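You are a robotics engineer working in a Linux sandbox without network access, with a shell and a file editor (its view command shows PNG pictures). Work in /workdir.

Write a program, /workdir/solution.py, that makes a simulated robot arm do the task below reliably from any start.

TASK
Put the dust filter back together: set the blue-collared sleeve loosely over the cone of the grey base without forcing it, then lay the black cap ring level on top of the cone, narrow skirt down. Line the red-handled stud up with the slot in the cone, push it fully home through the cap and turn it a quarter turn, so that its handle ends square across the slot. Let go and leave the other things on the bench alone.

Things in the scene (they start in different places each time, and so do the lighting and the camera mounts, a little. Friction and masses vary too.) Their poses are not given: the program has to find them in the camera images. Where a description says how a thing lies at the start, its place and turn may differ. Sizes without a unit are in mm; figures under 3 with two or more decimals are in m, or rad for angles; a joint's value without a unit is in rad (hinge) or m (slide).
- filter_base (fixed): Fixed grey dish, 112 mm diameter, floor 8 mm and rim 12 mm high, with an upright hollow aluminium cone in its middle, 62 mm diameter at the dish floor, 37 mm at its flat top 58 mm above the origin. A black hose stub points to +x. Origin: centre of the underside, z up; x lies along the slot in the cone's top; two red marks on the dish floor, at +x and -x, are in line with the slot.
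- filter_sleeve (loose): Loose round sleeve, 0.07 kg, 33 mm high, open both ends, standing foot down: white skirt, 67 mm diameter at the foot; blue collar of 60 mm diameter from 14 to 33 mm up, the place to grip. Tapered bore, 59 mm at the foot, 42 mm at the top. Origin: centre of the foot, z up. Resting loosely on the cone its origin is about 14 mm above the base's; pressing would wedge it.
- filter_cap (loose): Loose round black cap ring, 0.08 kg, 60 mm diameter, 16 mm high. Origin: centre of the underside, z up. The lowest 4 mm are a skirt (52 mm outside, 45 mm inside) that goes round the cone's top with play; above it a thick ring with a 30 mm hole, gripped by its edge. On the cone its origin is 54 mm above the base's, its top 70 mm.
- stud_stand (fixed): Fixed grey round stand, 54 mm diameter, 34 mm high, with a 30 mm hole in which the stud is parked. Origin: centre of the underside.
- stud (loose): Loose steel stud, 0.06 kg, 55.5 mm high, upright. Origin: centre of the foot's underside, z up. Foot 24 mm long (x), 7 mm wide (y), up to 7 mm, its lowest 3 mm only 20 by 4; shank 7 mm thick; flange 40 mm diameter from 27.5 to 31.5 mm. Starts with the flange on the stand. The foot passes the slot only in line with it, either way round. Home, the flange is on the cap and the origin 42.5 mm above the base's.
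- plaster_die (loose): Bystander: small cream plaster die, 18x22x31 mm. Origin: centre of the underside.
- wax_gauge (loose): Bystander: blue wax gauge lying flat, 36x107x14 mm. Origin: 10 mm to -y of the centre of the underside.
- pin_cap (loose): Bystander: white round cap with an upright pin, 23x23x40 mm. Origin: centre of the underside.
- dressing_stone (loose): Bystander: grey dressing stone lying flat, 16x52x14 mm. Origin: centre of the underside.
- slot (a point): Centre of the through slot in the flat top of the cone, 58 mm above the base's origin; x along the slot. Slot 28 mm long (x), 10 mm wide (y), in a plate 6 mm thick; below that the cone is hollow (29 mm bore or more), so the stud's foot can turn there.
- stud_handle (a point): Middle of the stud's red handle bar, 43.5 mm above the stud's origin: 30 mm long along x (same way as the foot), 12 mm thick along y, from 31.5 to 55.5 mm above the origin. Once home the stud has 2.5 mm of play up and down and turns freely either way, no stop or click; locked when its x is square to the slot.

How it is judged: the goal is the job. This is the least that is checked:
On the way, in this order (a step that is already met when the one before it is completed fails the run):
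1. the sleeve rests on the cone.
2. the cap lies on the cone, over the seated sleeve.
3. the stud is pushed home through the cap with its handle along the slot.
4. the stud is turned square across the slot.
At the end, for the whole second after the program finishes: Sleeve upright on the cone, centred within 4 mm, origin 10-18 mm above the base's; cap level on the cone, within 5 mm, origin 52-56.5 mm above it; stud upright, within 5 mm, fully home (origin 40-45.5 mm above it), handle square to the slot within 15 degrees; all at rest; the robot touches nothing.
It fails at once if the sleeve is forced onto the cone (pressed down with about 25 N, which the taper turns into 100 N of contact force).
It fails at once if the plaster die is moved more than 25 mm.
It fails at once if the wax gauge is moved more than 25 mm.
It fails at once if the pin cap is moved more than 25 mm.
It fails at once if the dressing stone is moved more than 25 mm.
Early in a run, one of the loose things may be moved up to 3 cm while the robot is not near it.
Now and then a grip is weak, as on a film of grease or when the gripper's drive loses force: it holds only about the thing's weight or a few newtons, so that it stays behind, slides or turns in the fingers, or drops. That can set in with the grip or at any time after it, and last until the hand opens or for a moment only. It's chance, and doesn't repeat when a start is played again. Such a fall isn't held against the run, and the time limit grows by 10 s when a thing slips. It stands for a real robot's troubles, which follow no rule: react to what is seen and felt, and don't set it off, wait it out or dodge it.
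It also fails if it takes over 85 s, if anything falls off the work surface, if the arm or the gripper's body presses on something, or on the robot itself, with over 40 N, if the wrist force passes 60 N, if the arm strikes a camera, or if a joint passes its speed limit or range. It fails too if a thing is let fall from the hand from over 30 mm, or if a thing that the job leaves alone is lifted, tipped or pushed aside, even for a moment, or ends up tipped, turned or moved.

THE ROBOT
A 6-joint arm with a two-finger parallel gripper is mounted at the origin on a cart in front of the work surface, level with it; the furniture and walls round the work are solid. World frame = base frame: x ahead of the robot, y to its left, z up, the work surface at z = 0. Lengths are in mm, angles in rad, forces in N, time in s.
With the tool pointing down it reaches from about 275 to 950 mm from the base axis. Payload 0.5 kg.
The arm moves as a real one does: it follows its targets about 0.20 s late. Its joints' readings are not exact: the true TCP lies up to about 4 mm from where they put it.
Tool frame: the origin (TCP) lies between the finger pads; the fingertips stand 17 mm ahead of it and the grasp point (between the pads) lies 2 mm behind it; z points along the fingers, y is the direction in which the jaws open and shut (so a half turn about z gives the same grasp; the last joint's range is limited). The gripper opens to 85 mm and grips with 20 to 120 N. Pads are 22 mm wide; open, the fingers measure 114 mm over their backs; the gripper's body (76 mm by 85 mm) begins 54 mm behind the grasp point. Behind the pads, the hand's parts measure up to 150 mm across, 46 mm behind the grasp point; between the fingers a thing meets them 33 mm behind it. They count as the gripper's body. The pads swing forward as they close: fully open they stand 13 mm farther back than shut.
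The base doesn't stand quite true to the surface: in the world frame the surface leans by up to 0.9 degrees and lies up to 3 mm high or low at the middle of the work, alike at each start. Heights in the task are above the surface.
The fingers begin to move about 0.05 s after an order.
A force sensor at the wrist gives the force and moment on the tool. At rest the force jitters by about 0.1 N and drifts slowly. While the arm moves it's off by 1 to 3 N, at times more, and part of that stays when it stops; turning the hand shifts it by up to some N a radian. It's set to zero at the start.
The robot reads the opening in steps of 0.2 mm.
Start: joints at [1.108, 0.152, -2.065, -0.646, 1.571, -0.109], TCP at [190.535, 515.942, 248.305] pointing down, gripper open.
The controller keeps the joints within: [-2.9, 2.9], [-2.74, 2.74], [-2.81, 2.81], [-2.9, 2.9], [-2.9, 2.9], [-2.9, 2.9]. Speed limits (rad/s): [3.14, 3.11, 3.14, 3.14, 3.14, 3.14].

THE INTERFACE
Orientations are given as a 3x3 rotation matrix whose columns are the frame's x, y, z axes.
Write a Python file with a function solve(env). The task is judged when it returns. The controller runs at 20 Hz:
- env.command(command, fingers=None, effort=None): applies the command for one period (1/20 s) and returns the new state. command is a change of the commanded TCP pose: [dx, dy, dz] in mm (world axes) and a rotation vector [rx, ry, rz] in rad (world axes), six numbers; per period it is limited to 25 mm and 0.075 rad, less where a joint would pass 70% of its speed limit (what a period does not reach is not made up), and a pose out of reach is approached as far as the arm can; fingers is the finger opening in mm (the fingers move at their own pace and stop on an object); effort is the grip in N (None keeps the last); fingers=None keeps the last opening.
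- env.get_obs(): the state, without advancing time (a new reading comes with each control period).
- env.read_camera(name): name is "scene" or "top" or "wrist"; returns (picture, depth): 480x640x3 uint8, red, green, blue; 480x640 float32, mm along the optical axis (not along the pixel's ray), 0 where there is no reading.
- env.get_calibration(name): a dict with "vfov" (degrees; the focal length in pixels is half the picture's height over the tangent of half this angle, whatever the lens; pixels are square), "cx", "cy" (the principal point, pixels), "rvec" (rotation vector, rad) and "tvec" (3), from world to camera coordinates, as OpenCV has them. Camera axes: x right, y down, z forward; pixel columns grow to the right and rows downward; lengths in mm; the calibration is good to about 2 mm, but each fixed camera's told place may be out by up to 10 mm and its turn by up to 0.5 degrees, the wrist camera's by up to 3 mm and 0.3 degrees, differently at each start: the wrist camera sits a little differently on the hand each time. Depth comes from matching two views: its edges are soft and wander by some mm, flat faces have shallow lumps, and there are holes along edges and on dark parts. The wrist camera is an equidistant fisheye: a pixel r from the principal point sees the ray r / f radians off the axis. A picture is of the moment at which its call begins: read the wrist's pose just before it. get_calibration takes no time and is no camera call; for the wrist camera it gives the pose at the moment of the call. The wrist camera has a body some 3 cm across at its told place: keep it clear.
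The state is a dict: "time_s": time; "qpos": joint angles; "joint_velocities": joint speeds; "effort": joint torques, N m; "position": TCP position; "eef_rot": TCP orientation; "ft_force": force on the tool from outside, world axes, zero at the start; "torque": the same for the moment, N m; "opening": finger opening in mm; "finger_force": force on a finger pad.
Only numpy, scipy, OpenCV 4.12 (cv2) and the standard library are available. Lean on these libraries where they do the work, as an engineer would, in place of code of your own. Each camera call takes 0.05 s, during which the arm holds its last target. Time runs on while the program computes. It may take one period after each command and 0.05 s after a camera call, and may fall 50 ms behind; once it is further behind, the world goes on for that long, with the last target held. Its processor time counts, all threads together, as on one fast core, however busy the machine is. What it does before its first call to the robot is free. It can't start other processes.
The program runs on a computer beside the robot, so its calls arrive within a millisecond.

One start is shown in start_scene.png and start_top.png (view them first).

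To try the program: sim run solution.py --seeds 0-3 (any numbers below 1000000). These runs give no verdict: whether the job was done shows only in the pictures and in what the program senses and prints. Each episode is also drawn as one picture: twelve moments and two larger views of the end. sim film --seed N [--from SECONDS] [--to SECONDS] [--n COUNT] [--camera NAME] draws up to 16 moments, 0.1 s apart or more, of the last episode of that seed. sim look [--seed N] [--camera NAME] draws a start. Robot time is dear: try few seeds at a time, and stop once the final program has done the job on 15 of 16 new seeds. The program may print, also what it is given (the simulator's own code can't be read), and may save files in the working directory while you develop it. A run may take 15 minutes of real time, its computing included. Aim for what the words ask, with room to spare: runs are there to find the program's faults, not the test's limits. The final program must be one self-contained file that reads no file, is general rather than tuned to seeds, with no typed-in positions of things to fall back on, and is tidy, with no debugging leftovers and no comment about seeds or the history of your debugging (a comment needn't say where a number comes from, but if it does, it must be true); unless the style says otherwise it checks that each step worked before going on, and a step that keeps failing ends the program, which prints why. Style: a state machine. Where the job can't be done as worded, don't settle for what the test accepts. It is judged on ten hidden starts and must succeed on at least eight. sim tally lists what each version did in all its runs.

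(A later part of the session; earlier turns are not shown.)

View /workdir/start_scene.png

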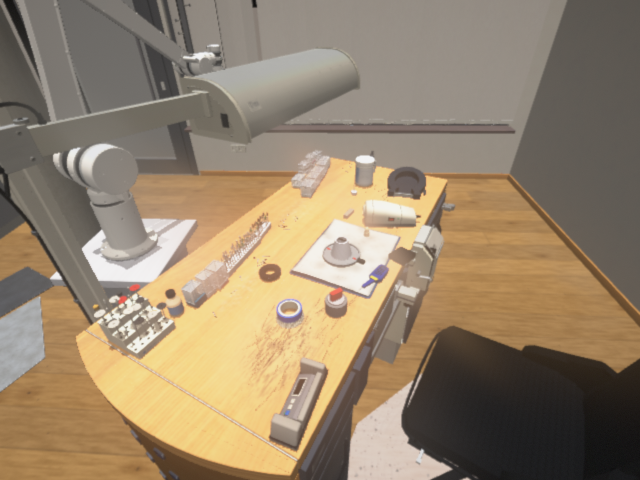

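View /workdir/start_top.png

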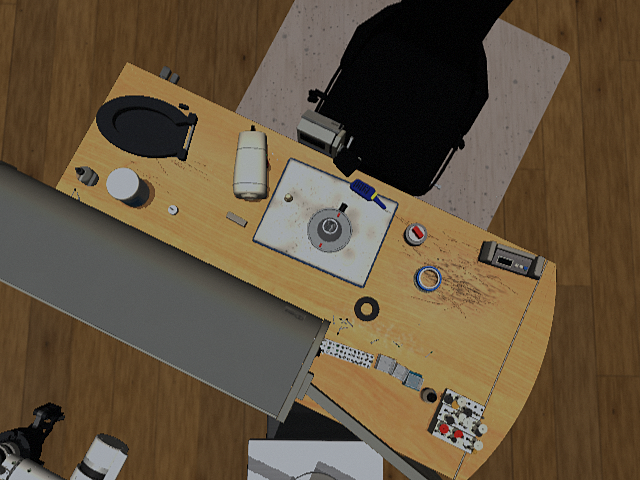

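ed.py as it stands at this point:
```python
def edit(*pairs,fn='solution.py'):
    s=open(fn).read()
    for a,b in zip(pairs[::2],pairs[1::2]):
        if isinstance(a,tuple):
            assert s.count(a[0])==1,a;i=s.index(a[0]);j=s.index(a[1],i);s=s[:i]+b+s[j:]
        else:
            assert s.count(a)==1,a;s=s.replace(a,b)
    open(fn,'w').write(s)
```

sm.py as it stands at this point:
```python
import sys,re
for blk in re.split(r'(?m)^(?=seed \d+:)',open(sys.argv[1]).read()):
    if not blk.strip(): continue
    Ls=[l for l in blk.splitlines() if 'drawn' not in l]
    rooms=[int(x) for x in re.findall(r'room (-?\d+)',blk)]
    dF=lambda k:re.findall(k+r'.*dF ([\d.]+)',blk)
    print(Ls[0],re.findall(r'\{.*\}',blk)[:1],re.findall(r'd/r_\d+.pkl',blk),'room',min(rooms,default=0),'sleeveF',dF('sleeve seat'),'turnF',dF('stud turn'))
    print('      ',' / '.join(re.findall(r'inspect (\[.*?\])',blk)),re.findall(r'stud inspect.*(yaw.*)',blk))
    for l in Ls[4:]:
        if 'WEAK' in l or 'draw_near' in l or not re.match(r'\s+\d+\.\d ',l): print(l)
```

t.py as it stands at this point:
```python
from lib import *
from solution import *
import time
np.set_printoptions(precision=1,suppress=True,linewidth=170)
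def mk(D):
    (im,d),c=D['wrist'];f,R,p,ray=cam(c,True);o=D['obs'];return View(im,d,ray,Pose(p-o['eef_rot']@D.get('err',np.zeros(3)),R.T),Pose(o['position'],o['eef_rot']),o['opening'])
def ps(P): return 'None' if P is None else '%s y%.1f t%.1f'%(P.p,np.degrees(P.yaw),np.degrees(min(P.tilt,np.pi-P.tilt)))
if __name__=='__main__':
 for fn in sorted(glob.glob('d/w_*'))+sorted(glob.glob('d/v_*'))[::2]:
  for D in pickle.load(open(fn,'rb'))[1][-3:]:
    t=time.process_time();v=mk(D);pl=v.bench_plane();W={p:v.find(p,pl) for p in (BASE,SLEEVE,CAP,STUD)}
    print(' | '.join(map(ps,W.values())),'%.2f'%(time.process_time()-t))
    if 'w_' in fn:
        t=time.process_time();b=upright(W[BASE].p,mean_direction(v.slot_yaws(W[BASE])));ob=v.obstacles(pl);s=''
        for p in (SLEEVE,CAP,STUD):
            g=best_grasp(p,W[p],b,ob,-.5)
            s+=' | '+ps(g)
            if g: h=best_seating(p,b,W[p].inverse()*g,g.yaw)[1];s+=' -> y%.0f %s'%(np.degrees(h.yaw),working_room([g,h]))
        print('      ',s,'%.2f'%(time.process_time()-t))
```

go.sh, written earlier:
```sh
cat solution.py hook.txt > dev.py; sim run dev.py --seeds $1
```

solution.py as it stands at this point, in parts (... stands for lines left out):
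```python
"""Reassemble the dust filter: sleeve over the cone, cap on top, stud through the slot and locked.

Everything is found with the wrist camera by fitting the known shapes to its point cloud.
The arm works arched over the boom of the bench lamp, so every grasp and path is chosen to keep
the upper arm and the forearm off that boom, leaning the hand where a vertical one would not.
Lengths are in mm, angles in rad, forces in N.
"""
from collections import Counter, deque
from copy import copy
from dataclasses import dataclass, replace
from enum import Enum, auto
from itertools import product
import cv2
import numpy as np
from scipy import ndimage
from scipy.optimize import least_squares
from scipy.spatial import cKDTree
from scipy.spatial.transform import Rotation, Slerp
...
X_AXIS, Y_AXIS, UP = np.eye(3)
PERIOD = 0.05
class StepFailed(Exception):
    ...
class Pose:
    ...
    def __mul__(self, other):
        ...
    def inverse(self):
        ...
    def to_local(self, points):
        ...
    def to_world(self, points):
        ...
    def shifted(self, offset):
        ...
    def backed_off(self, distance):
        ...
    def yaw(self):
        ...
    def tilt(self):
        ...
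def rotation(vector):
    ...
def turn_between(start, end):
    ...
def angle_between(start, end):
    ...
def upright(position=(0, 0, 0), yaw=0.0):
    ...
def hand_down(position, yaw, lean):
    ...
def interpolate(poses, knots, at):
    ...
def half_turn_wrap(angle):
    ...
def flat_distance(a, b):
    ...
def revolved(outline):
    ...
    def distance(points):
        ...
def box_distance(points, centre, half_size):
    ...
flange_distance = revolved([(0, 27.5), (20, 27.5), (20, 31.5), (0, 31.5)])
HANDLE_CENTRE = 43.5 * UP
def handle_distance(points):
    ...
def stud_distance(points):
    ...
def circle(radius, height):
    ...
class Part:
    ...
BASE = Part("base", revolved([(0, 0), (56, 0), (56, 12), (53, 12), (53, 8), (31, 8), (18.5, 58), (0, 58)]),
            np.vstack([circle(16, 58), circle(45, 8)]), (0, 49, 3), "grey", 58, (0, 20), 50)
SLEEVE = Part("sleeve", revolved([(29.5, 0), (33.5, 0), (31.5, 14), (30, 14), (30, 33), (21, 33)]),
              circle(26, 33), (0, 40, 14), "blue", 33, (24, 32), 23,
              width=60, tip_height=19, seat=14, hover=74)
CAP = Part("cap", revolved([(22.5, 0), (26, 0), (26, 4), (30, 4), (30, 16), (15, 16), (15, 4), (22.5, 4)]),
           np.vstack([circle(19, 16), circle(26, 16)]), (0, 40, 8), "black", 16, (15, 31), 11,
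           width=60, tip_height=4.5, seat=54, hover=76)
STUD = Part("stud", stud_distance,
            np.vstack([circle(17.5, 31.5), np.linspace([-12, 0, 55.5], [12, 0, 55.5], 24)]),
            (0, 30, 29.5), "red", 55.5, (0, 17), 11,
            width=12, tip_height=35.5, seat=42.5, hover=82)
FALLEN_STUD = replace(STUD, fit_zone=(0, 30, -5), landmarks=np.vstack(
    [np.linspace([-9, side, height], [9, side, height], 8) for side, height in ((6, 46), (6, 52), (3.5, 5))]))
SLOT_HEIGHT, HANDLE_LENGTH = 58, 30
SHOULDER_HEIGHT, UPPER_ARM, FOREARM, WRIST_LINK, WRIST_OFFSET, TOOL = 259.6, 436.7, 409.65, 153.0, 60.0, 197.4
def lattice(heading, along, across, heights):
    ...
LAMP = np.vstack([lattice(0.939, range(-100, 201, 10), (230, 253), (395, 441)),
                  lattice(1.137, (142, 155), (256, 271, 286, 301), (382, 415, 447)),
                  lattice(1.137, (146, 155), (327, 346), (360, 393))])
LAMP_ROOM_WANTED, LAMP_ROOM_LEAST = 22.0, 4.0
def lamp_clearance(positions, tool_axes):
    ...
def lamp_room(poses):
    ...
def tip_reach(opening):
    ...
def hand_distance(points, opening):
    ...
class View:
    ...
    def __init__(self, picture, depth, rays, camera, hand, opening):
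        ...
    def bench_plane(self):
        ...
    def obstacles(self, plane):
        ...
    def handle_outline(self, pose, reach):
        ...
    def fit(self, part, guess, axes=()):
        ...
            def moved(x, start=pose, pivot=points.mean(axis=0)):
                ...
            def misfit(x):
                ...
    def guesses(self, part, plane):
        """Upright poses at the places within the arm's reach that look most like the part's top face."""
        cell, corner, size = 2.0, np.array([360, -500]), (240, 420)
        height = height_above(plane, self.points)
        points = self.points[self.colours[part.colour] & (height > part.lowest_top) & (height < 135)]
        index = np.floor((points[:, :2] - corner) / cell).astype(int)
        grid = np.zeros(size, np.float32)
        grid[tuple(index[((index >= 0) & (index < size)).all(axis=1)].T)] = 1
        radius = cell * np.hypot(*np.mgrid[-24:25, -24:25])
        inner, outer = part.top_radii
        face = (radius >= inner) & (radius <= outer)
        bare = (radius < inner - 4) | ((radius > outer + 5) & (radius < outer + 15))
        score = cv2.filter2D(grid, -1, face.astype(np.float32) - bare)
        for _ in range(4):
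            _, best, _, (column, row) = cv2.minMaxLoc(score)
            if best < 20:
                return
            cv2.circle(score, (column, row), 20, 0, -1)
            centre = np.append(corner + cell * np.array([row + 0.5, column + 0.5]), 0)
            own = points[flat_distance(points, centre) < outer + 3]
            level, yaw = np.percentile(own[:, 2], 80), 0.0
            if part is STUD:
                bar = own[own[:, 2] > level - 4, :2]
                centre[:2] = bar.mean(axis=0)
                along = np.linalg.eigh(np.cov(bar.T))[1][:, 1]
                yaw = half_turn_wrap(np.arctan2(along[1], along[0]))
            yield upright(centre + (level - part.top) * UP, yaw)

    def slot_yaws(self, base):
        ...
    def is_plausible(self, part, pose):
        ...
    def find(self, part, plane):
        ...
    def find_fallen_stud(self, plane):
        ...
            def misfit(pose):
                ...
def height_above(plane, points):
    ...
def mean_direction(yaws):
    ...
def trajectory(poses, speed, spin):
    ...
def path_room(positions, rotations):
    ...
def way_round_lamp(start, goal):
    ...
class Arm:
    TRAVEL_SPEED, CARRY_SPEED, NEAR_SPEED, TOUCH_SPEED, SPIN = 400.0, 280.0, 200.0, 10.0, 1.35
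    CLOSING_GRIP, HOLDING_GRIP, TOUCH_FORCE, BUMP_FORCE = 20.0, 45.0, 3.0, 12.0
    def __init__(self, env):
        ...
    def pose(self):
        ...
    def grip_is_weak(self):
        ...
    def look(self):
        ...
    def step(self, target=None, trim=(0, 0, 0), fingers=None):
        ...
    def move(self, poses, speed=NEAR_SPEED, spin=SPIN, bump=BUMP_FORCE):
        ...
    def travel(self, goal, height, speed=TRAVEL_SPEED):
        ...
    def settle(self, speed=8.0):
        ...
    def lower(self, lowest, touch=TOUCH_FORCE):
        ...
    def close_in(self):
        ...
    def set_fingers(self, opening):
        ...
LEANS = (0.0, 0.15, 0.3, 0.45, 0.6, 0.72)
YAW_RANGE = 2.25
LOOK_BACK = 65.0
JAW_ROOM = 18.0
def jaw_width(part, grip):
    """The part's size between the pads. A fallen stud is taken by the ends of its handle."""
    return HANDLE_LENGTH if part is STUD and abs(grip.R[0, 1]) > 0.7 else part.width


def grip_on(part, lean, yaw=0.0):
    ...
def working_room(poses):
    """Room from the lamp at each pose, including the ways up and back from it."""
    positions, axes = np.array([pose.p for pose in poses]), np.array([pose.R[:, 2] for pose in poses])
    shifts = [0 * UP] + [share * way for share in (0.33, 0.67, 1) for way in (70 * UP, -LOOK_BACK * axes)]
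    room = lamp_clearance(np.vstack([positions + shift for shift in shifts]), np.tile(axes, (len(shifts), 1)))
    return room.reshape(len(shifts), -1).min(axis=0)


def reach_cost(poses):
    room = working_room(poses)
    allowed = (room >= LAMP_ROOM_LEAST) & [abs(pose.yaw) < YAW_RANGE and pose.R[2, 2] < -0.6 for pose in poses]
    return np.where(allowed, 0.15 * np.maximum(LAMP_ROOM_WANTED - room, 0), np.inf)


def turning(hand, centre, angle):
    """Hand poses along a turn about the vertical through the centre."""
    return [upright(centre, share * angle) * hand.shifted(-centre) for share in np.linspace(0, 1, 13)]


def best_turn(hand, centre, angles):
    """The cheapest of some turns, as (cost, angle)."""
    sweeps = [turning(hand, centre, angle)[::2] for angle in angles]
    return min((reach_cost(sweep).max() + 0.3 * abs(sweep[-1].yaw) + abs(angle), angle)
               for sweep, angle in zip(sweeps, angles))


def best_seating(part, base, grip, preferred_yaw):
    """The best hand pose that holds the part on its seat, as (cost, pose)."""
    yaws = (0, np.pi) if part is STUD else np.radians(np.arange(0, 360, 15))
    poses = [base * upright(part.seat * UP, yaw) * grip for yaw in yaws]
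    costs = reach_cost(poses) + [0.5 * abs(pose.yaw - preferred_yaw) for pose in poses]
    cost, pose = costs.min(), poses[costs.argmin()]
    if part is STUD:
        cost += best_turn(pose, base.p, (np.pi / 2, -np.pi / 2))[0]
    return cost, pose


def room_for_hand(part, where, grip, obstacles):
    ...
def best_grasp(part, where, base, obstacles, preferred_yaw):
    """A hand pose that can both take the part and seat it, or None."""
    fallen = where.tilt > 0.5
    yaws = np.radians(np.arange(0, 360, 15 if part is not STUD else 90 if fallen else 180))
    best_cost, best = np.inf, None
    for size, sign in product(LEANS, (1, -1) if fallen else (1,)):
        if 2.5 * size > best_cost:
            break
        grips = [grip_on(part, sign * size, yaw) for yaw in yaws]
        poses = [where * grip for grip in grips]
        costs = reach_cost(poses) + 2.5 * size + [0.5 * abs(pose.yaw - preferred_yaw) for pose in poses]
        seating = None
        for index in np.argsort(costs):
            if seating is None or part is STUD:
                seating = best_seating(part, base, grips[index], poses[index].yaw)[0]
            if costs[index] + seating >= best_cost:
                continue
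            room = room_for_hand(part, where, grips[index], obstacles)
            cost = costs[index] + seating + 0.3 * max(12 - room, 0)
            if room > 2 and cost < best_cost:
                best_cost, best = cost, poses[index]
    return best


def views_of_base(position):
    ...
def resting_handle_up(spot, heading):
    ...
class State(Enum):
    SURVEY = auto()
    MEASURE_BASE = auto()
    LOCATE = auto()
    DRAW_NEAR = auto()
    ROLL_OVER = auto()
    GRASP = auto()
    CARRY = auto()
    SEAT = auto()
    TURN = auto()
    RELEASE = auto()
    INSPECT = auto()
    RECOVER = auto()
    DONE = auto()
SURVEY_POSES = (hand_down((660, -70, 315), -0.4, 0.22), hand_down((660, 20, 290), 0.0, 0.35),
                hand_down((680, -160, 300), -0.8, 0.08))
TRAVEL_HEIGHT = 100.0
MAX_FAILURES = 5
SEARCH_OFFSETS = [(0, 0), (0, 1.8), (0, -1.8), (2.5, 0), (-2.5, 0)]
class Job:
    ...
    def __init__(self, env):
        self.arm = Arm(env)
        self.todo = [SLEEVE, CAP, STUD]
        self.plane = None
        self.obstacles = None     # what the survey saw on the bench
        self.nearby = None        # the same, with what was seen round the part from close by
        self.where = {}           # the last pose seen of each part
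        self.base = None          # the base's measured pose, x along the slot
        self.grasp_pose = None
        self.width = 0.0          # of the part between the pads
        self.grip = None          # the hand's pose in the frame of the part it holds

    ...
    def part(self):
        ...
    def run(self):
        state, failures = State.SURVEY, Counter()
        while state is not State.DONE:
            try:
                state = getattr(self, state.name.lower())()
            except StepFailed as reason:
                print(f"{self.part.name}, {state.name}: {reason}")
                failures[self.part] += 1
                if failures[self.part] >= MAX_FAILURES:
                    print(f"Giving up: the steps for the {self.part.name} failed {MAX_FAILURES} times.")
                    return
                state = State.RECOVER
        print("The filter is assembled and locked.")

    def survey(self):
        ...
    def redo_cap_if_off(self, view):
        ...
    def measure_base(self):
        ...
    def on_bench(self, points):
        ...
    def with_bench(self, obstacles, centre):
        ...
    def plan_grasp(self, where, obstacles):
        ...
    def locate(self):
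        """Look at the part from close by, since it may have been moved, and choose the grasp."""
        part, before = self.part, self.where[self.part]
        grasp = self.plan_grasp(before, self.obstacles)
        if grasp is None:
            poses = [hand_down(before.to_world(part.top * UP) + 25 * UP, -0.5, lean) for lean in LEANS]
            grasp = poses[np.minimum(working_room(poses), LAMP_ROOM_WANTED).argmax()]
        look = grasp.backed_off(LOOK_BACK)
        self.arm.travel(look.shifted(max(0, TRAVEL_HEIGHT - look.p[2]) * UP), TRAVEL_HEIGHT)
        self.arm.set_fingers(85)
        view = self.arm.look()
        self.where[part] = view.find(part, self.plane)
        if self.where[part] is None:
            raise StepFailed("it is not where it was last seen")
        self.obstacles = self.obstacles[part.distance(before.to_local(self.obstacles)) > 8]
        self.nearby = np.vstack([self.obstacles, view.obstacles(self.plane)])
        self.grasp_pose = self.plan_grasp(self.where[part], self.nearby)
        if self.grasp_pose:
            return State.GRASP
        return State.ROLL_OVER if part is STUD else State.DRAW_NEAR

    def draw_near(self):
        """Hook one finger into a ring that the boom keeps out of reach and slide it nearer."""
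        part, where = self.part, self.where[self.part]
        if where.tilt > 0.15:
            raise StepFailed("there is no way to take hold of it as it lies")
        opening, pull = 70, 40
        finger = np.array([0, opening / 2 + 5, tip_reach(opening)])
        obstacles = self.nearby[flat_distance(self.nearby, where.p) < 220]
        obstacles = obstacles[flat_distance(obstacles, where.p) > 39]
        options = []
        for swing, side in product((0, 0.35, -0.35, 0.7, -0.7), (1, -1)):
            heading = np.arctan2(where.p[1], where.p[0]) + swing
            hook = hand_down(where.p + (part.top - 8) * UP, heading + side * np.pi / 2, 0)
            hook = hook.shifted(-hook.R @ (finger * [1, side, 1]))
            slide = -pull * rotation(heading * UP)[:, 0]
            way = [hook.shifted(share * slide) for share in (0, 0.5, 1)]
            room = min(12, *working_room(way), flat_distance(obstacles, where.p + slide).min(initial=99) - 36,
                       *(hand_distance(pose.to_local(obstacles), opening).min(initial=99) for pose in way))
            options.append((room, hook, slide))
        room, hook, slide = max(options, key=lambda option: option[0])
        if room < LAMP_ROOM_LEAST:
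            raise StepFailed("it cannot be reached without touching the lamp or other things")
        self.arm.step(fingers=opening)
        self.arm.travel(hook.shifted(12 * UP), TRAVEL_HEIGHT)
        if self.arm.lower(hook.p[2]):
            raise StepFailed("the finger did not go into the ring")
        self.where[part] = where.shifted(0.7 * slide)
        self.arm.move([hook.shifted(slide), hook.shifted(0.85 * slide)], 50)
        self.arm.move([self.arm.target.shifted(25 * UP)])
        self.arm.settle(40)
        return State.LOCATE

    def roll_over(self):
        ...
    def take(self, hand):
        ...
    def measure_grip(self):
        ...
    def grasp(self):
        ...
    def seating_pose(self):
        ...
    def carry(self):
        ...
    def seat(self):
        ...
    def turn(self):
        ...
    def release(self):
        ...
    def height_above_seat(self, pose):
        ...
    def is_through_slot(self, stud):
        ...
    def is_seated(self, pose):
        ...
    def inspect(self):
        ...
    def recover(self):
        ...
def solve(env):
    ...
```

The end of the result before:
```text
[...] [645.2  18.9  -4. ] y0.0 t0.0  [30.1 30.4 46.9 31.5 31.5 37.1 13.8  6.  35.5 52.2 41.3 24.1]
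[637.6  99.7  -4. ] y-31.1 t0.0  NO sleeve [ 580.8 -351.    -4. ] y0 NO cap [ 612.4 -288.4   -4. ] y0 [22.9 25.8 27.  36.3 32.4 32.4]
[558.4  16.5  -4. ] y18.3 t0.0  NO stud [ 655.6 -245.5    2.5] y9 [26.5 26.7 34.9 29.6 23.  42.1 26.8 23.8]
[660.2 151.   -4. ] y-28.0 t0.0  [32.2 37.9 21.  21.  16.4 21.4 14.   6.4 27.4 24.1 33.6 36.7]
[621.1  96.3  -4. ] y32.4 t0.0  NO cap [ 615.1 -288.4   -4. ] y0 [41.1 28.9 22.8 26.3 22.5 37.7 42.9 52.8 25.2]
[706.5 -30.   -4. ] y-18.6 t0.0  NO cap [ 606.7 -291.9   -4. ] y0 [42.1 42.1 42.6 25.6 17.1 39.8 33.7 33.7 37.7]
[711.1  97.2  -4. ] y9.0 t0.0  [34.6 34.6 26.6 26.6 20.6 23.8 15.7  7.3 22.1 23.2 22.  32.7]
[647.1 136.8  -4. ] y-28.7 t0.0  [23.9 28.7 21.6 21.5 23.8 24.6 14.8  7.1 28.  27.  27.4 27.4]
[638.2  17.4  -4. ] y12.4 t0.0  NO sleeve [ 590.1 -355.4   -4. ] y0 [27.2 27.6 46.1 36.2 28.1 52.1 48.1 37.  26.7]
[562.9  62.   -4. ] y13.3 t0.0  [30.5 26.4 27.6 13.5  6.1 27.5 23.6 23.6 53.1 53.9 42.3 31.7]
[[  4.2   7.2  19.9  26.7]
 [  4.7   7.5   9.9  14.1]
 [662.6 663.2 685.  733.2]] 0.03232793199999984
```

```bash
cd /workdir; python - <<'E'
from ed import edit
edit(("def reach_cost","def turning"),'''def reach_cost(poses, measure=working_room):
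    """The cost of each pose: it grows as the arm nears the lamp, and is infinite if the pose is ruled out."""
    room = measure(poses)
    allowed = (room >= LAMP_ROOM_LEAST) & [abs(pose.yaw) < YAW_RANGE and pose.R[2, 2] < -0.6 for pose in poses]
    return np.where(allowed, np.interp(room, (LAMP_ROOM_LEAST, 12, LAMP_ROOM_WANTED), (6, 1.5, 0)), np.inf)


''',
"    sweeps = [turning(hand, centre, angle)[::2] for angle in angles]\n    return min((reach_cost(sweep).max() + 0.3 * abs(sweep[-1].yaw) + abs(angle), angle)\n               for sweep, angle in zip(sweeps, angles))",
"""    options = []
    for angle in angles:
        sweep = turning(hand, centre, angle)
        cost = max(*reach_cost(sweep, lamp_room), *reach_cost(sweep[-1:]))
        options.append((cost + 0.3 * abs(sweep[-1].yaw) + abs(angle), angle))
    return min(options)""",
"15 if part is not STUD else 90 if fallen else 180))\n","90 if part is STUD else 15))\n    leans = (*LEANS, 0.85) if part is STUD else LEANS\n",
"product(LEANS, (1, -1) if fallen","product(leans, (1, -1) if fallen",
"        seating = None\n","        costs += [2.0 * (jaw_width(part, grip) != part.width) for grip in grips]\n        seating = None\n",
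"        for index in np.argsort(costs):\n","        for index in np.argsort(costs):\n            if costs[index] >= best_cost:\n                break\n",
"A fallen stud is taken by the ends of its handle.","At need the stud is taken by the ends of its handle.",
"""        if self.grasp_pose:
            return State.GRASP
        return State.ROLL_OVER if part is STUD else State.DRAW_NEAR
""","""        if part is STUD:
            return State.GRASP if self.grasp_pose else State.ROLL_OVER
        if self.grasp_pose is None:
            return State.DRAW_NEAR
        at_full_stretch = np.hypot(*self.where[part].p[:2]) > 600 and lamp_room([self.grasp_pose])[0] < 8
        return State.DRAW_NEAR if at_full_stretch and not self.failures[part] else State.GRASP
""",
"        self.plane = None\n","        self.failures = Counter()\n        self.plane = None\n",
"state, failures = State.SURVEY, Counter()","state = State.SURVEY",
"                failures[self.part] += 1\n                if failures[","                self.failures[self.part] += 1\n                if self.failures[",
"opening, pull = 70, 40","opening, pull = 74, 45",
"opening / 2 + 5, tip_reach","opening / 2 + (14 if part is SLEEVE else 6), tip_reach",
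"(part.top - 8) * UP","(part.top - 7) * UP",
"the upper arm and the forearm off that boom, leaning the hand where a vertical one would not.","the upper arm and the forearm off the lamp's solid pieces, leaning the hand where that helps.",
)
E
for i in 1 2 3 4; do OMP_NUM_THREADS=1 python mc.py $i > mc$i.txt & done; wait; grep -h "NO stud" mc?.txt; sh go.sh 18-25 > o4.txt; python sm.py o4.txt
```

```text
[512.  -75.9  -4. ] y-25.3 t0.0  NO stud [ 583.9 -133.2    2.5] y-5 [33.1 33.9 39.8 21.4 21.5 55.8 23.2 21.3]
[505.8 -50.3  -4. ] y-13.9 t0.0  NO stud [ 662.2 -197.3    2.5] y-12 [24.1 24.8 40.7 22.4 22.4 45.1 31.4 28.8]
seed 18: ran (48.15 s, 0.6 s of it while the program computed) ["{'wrist_N': 9.78, 'joint_speed': 0.41}"] ['d/r_21975708.pkl'] room 19 sleeveF ['0.8'] turnF ['10.6', '2.9']
       [ 0.5  0.1 12.3] / [ 0.4  0.3 54. ] / [-3.6  1.4 42.8] / [ 0.1  0.7 42.7] ['yaw 87.6 tilt 0.0', 'yaw 89.8 tilt 0.0']
    stud, INSPECT: it does not sit right
     45.5 stud turn  WEAK 15 [(44.77, 24, 11), (44.82, 24, 11), (44.87, 24, 11), (45.47, 24, 11)] | dF 2.9 room 36
    The filter is assembled and locked.
seed 19: ran (44.63 s, 0.33 s of it while the program computed) ["{'wrist_N': 10.77, 'joint_speed': 0.44}"] ['d/r_21975662.pkl'] room 20 sleeveF ['0.9'] turnF ['13.0']
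       [-0.1 -0.2 13. ] / [ 0.7  0.4 54.5] / [-2.1  0.8 42.9] ['yaw 91.5 tilt 0.0']
    The filter is assembled and locked.
seed 20: ran (49.41 s, 0.31 s of it while the program computed) ["{'wrist_N': 13.95, 'joint_speed': 0.41}"] ['d/r_21975876.pkl'] room 16 sleeveF ['0.9'] turnF ['11.1']
       [-0.3  0.1 13.1] / [-0.3  0.6 54. ] / [-1.2 -0.2 42.4] ['yaw -89.4 tilt 0.0']
     23.9 cap draw_near  | dF 6.6 room 16
    The filter is assembled and locked.
seed 21: ran (46.33 s, 0.38 s of it while the program computed) ["{'wrist_N': 10.67, 'joint_speed': 0.36}"] ['d/r_21975879.pkl'] room 19 sleeveF ['0.8'] turnF ['11.1']
       [ 0.  -0.2 14.2] / [ 0.2  0.6 54. ] / [-2.1  0.5 42.7] ['yaw 89.9 tilt 0.0']
    The filter is assembled and locked.
seed 22: ran (52.01 s, 0.31 s of it while the program computed) ["{'wrist_N': 16.88, 'joint_speed': 0.48}"] ['d/r_22113621.pkl'] room 24 sleeveF ['3.7'] turnF ['7.7']
       [ 0.2  2.1 14.1] / [-0.1  0.5 54.3] / [-1.1 -1.6 42.8] ['yaw -89.8 tilt 0.0']
     20.8 cap grasp inhand [ 4.9  0.5 19.8] yaw -46.3 tilt 17.0 w 57.7 ff 50 WEAK 8 [(19.44, 14, 59), (19.49, 6, 60), (19.54, 6, 60), (19.79, 4, 60)] | dF 18.2 room 38
    cap, GRASP: the grip does not hold it firmly
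     26.4 cap grasp inhand [ 4.7  0.  18.5] yaw -46.2 tilt 16.7 w 59.7 ff 13 WEAK 42 [(24.29, 14, 59), (24.34, 13, 60), (24.39, 12, 60), (26.39, 13, 60)] | dF 19.9 room 38
    cap, GRASP: the grip does not hold it firmly
    The filter is assembled and locked.
seed 23: ran (48.93 s, 0.38 s of it while the program computed) ["{'wrist_N': 15.51, 'joint_speed': 0.48}"] ['d/r_22123041.pkl'] room 24 sleeveF ['0.7'] turnF ['10.5']
       [ 0.5 -0.2 11.9] / [ 0.2 -1.3 53.3] / [-2.6  1.4 42.7] ['yaw 89.6 tilt 0.0']
     21.0 cap grasp inhand [11.7  0.5 18.7] yaw -37.5 tilt 41.1 w 51.5 ff 0 WEAK 4 [(20.85, 10, 59), (20.9, 6, 59), (20.95, 5, 58), (21.0, 0, 51)] | dF 15.7 room 30
    cap, GRASP: it slipped out of the fingers
     38.8 stud carry  WEAK 1 [(38.09, 7, 12), (38.09, 7, 12)] | dF 2.0 room 31
    The filter is assembled and locked.
seed 24: ran (46.08 s, 0.33 s of it while the program computed) ["{'wrist_N': 16.15, 'joint_speed': 0.36}"] ['d/r_22124929.pkl'] room 14 sleeveF ['1.0'] turnF ['11.5']
       [ 0.2 -0.  13.7] / [ 0.6  0.6 53.8] / [-1.2  1.2 42.9] ['yaw 90.5 tilt 0.0']
    The filter is assembled and locked.
seed 25: ran (42.09 s, 0.34 s of it while the program computed) ["{'wrist_N': 14.51, 'joint_speed': 0.55}"] ['d/r_22139442.pkl'] room 12 sleeveF ['0.7'] turnF ['5.4']
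       [ 0.1 -0.2 12.7] / [ 0.7 -0.5 53.3] / [-1.1  0.1 42.4] ['yaw 89.9 tilt 0.0']
    The filter is assembled and locked.
8 run
```

```bash
cd /workdir; grep -A28 '^seed 18:' o4.txt | grep -e stud -e measure_b; python - <<'E'
from t import *
for fn in ['d/r_21975708.pkl','d/r_22123041.pkl']:
    L,V=pickle.load(open(fn,'rb'));i=[l[0] for l in L].index('stud release');j=[l[0] for l in L].index('stud turn')
    for s,t,o in L[j-3:j+6:2]+L[i-20:i+12:2]:print('%.2f'%o['time_s'],s,o['position'],t-o['position'],o['ft_force'],'%.1f'%o['opening'])
    print()
E
```

```text
      7.1 sleeve measure_base [631.3  46.9  -2. ] yaw -28.9 tilt 0.0 cam [-1.4 -0.1  0. ] | dF 3.7 room 28
     29.0 stud locate [648.  -74.2   3.9] yaw 12.5 tilt 0.0 grasp [653.  -73.1  59.1] yaw 12.5 tilt 17.2 | dF 1.6 room 43
     31.4 stud grasp inhand [10.6 -0.7 55.8] yaw 0.0 tilt 16.4 w 10.7 ff 50 | dF 10.3 room 51
     33.3 stud carry  | dF 2.2 room 44
     36.3 stud seat inhand [ 9.9 -0.1 55.9] yaw 0.0 tilt 15.5 w 10.7 ff 51 at [ 0.4 -0.5 42.6] | dF 8.0 room 32
     40.7 stud turn  | dF 10.6 room 19
     41.8 stud release  | dF 1.8 room 19
     41.8 stud inspect [-3.6  1.4 42.8] yaw 87.6 tilt 0.0
    stud, INSPECT: it does not sit right
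     42.0 stud recover  | dF 0.0 room 36
     43.0 stud locate [628.8  50.1  40.7] yaw 59.0 tilt 0.0 grasp [632.7  56.6  96.6] yaw 59.0 tilt 25.8 | dF 1.1 room 36
     44.7 stud grasp inhand [17.2 -0.2 54.9] yaw 0.0 tilt 25.7 w 11.3 ff 24 | dF 5.0 room 37
36.18 stud seat [636.2  43.3  97.1] [-0.1  0.9 -2.6] [2.6 1.  1.2] 10.7
36.28 stud seat [636.7  43.3  97. ] [-0.5  0.9  0.8] [1.1 0.9 7.4] 10.7
36.43 stud turn [636.7  43.3  97. ] [-0.6  0.9  0.8] [0.9 0.9 7.4] 10.7
36.53 stud turn [636.7  43.3  97. ] [-0.5  0.9  0.9] [1.  0.9 7.4] 10.7
36.63 stud turn [636.7  43.3  97. ] [-0.1  0.9  1.1] [1.9 1.  7.9] 10.7
39.73 stud turn [636.2  48.9  97.2] [-1.8  3.4  1. ] [-0.   1.1  8.3] 10.7
39.83 stud turn [636.2  48.9  97.2] [-1.8  3.4  1. ] [0.9 0.4 7.2] 10.7
39.93 stud turn [636.   49.   97.2] [-1.7  3.3  1. ] [ 2.2 -0.7  5.7] 10.7
40.03 stud turn [635.7  49.3  97.2] [-1.3  3.   1. ] [ 1.6 -1.1  5.7] 10.7
40.13 stud turn [635.2  49.7  97.2] [-0.8  2.6  1. ] [ 1.  -1.6  5.2] 10.7
40.23 stud turn [634.8  50.3  97.2] [-0.4  2.1  0.9] [ 0.9 -1.7  4.6] 10.7
40.33 stud turn [633.8  51.6  97.3] [0.6 0.7 0.9] [ 0.5 -0.9  1.7] 10.7
40.43 stud turn [632.3  53.5  97.4] [ 2.  -1.2  0.7] [-0.  -0.2 -0.7] 10.7
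40.53 stud turn [632.   54.8  98.1] [ 2.4 -2.5  0. ] [-0.3 -0.8 -0.6] 10.7
40.63 stud turn [631.8  55.   98.6] [ 2.6 -2.7 -0.4] [-0.8 -1.5 -0.9] 10.7
40.73 stud release [631.8  55.   98.7] [ 2.6 -2.7 -0.5] [-0.4 -1.6 -0.7] 10.7
40.83 stud release [631.8  55.2  98.7] [ 2.6 -2.8 -0.5] [ 0.  -0.4  0.1] 23.9
40.93 stud release [632.   55.2  98.8] [ 2.4 -2.8 -0.6] [-0.  -0.5 -0.1] 29.9
41.03 stud release [632.8  55.2  99.4] [ 2.  -2.1  2. ] [-0.1 -0.5 -0.1] 43.2
41.13 stud release [633.3  55.2 100.8] [ 2.6 -0.2  8.2] [ 0.1 -0.6 -0.3] 58.1
41.23 stud release [634.1  56.1 105.1] [ 3.3  1.8 14.7] [ 0.  -0.6 -1. ] 72.4

41.84 stud seat [612.6  81.2 101.3] [-0.4  0.  -2.8] [-4.3 -5.8 -1.3] 10.5
41.94 stud seat [613.1  81.2 100.9] [-0.9  0.   0.9] [-5.5 -5.9  5.1] 10.5
42.09 stud turn [613.1  81.2 100.9] [-1.   0.   0.9] [-5.6 -5.6  5.4] 10.5
42.19 stud turn [613.1  81.2 100.9] [-0.9 -0.   1. ] [-5.7 -5.5  5.4] 10.5
42.29 stud turn [613.1  81.2 100.9] [-0.5  0.   1.1] [-4.7 -5.6  5.9] 10.5
45.39 stud turn [612.6  85.4 101.1] [-2.   3.1  1.1] [-0.2  0.   7. ] 10.5
45.49 stud turn [612.6  85.4 101.1] [-2.   3.1  1.1] [ 0.4 -0.4  6.1] 10.5
45.59 stud turn [612.4  85.5 101.2] [-1.8  3.   1.1] [ 1.5 -1.3  4.6] 10.5
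45.69 stud turn [612.   85.8 101.2] [-1.4  2.6  1.1] [ 0.9 -1.7  4.4] 10.5
45.79 stud turn [611.5  86.3 101.2] [-0.9  2.1  1. ] [ 0.8 -1.7  3.3] 10.5
45.89 stud turn [610.3  87.7 101.3] [0.3 0.8 0.9] [ 0.3 -0.9  0.4] 10.5
45.99 stud turn [608.8  89.2 101.5] [ 1.8 -0.8  0.7] [-0.4 -1.1 -1.5] 10.5
46.09 stud turn [608.4  90.4 102.3] [ 2.2 -2.  -0. ] [-0.3 -0.8 -1.3] 10.5
46.19 stud turn [608.3  90.9 102.8] [ 2.3 -2.4 -0.6] [-0.2 -0.9 -1.5] 10.5
46.29 stud turn [608.2  90.9 102.9] [ 2.4 -2.5 -0.7] [-0.2 -0.8 -1.5] 10.5
46.39 stud release [608.1  90.9 102.9] [ 2.5 -2.4 -0.7] [-0.4 -0.7 -1.5] 10.5
46.49 stud release [608.2  90.9 102.9] [ 2.4 -2.5 -0.7] [-0.4 -0.7 -0.9] 23.7
46.59 stud release [609.1  91.  103.7] [ 1.5 -2.6 -1.4] [-0.  -0.8 -0.6] 29.9
46.69 stud release [609.9  91.1 104.2] [ 1.2 -1.6  1.7] [ 0.  -0.6 -0.6] 43.2
46.79 stud release [610.   91.2 104.8] [2.3 0.8 9.7] [-0.1 -0.8 -1. ] 58.1
46.89 stud release [610.6  91.3 109. ] [ 3.4  4.2 17.8] [-0.6 -1.4 -0.9] 72.4
```

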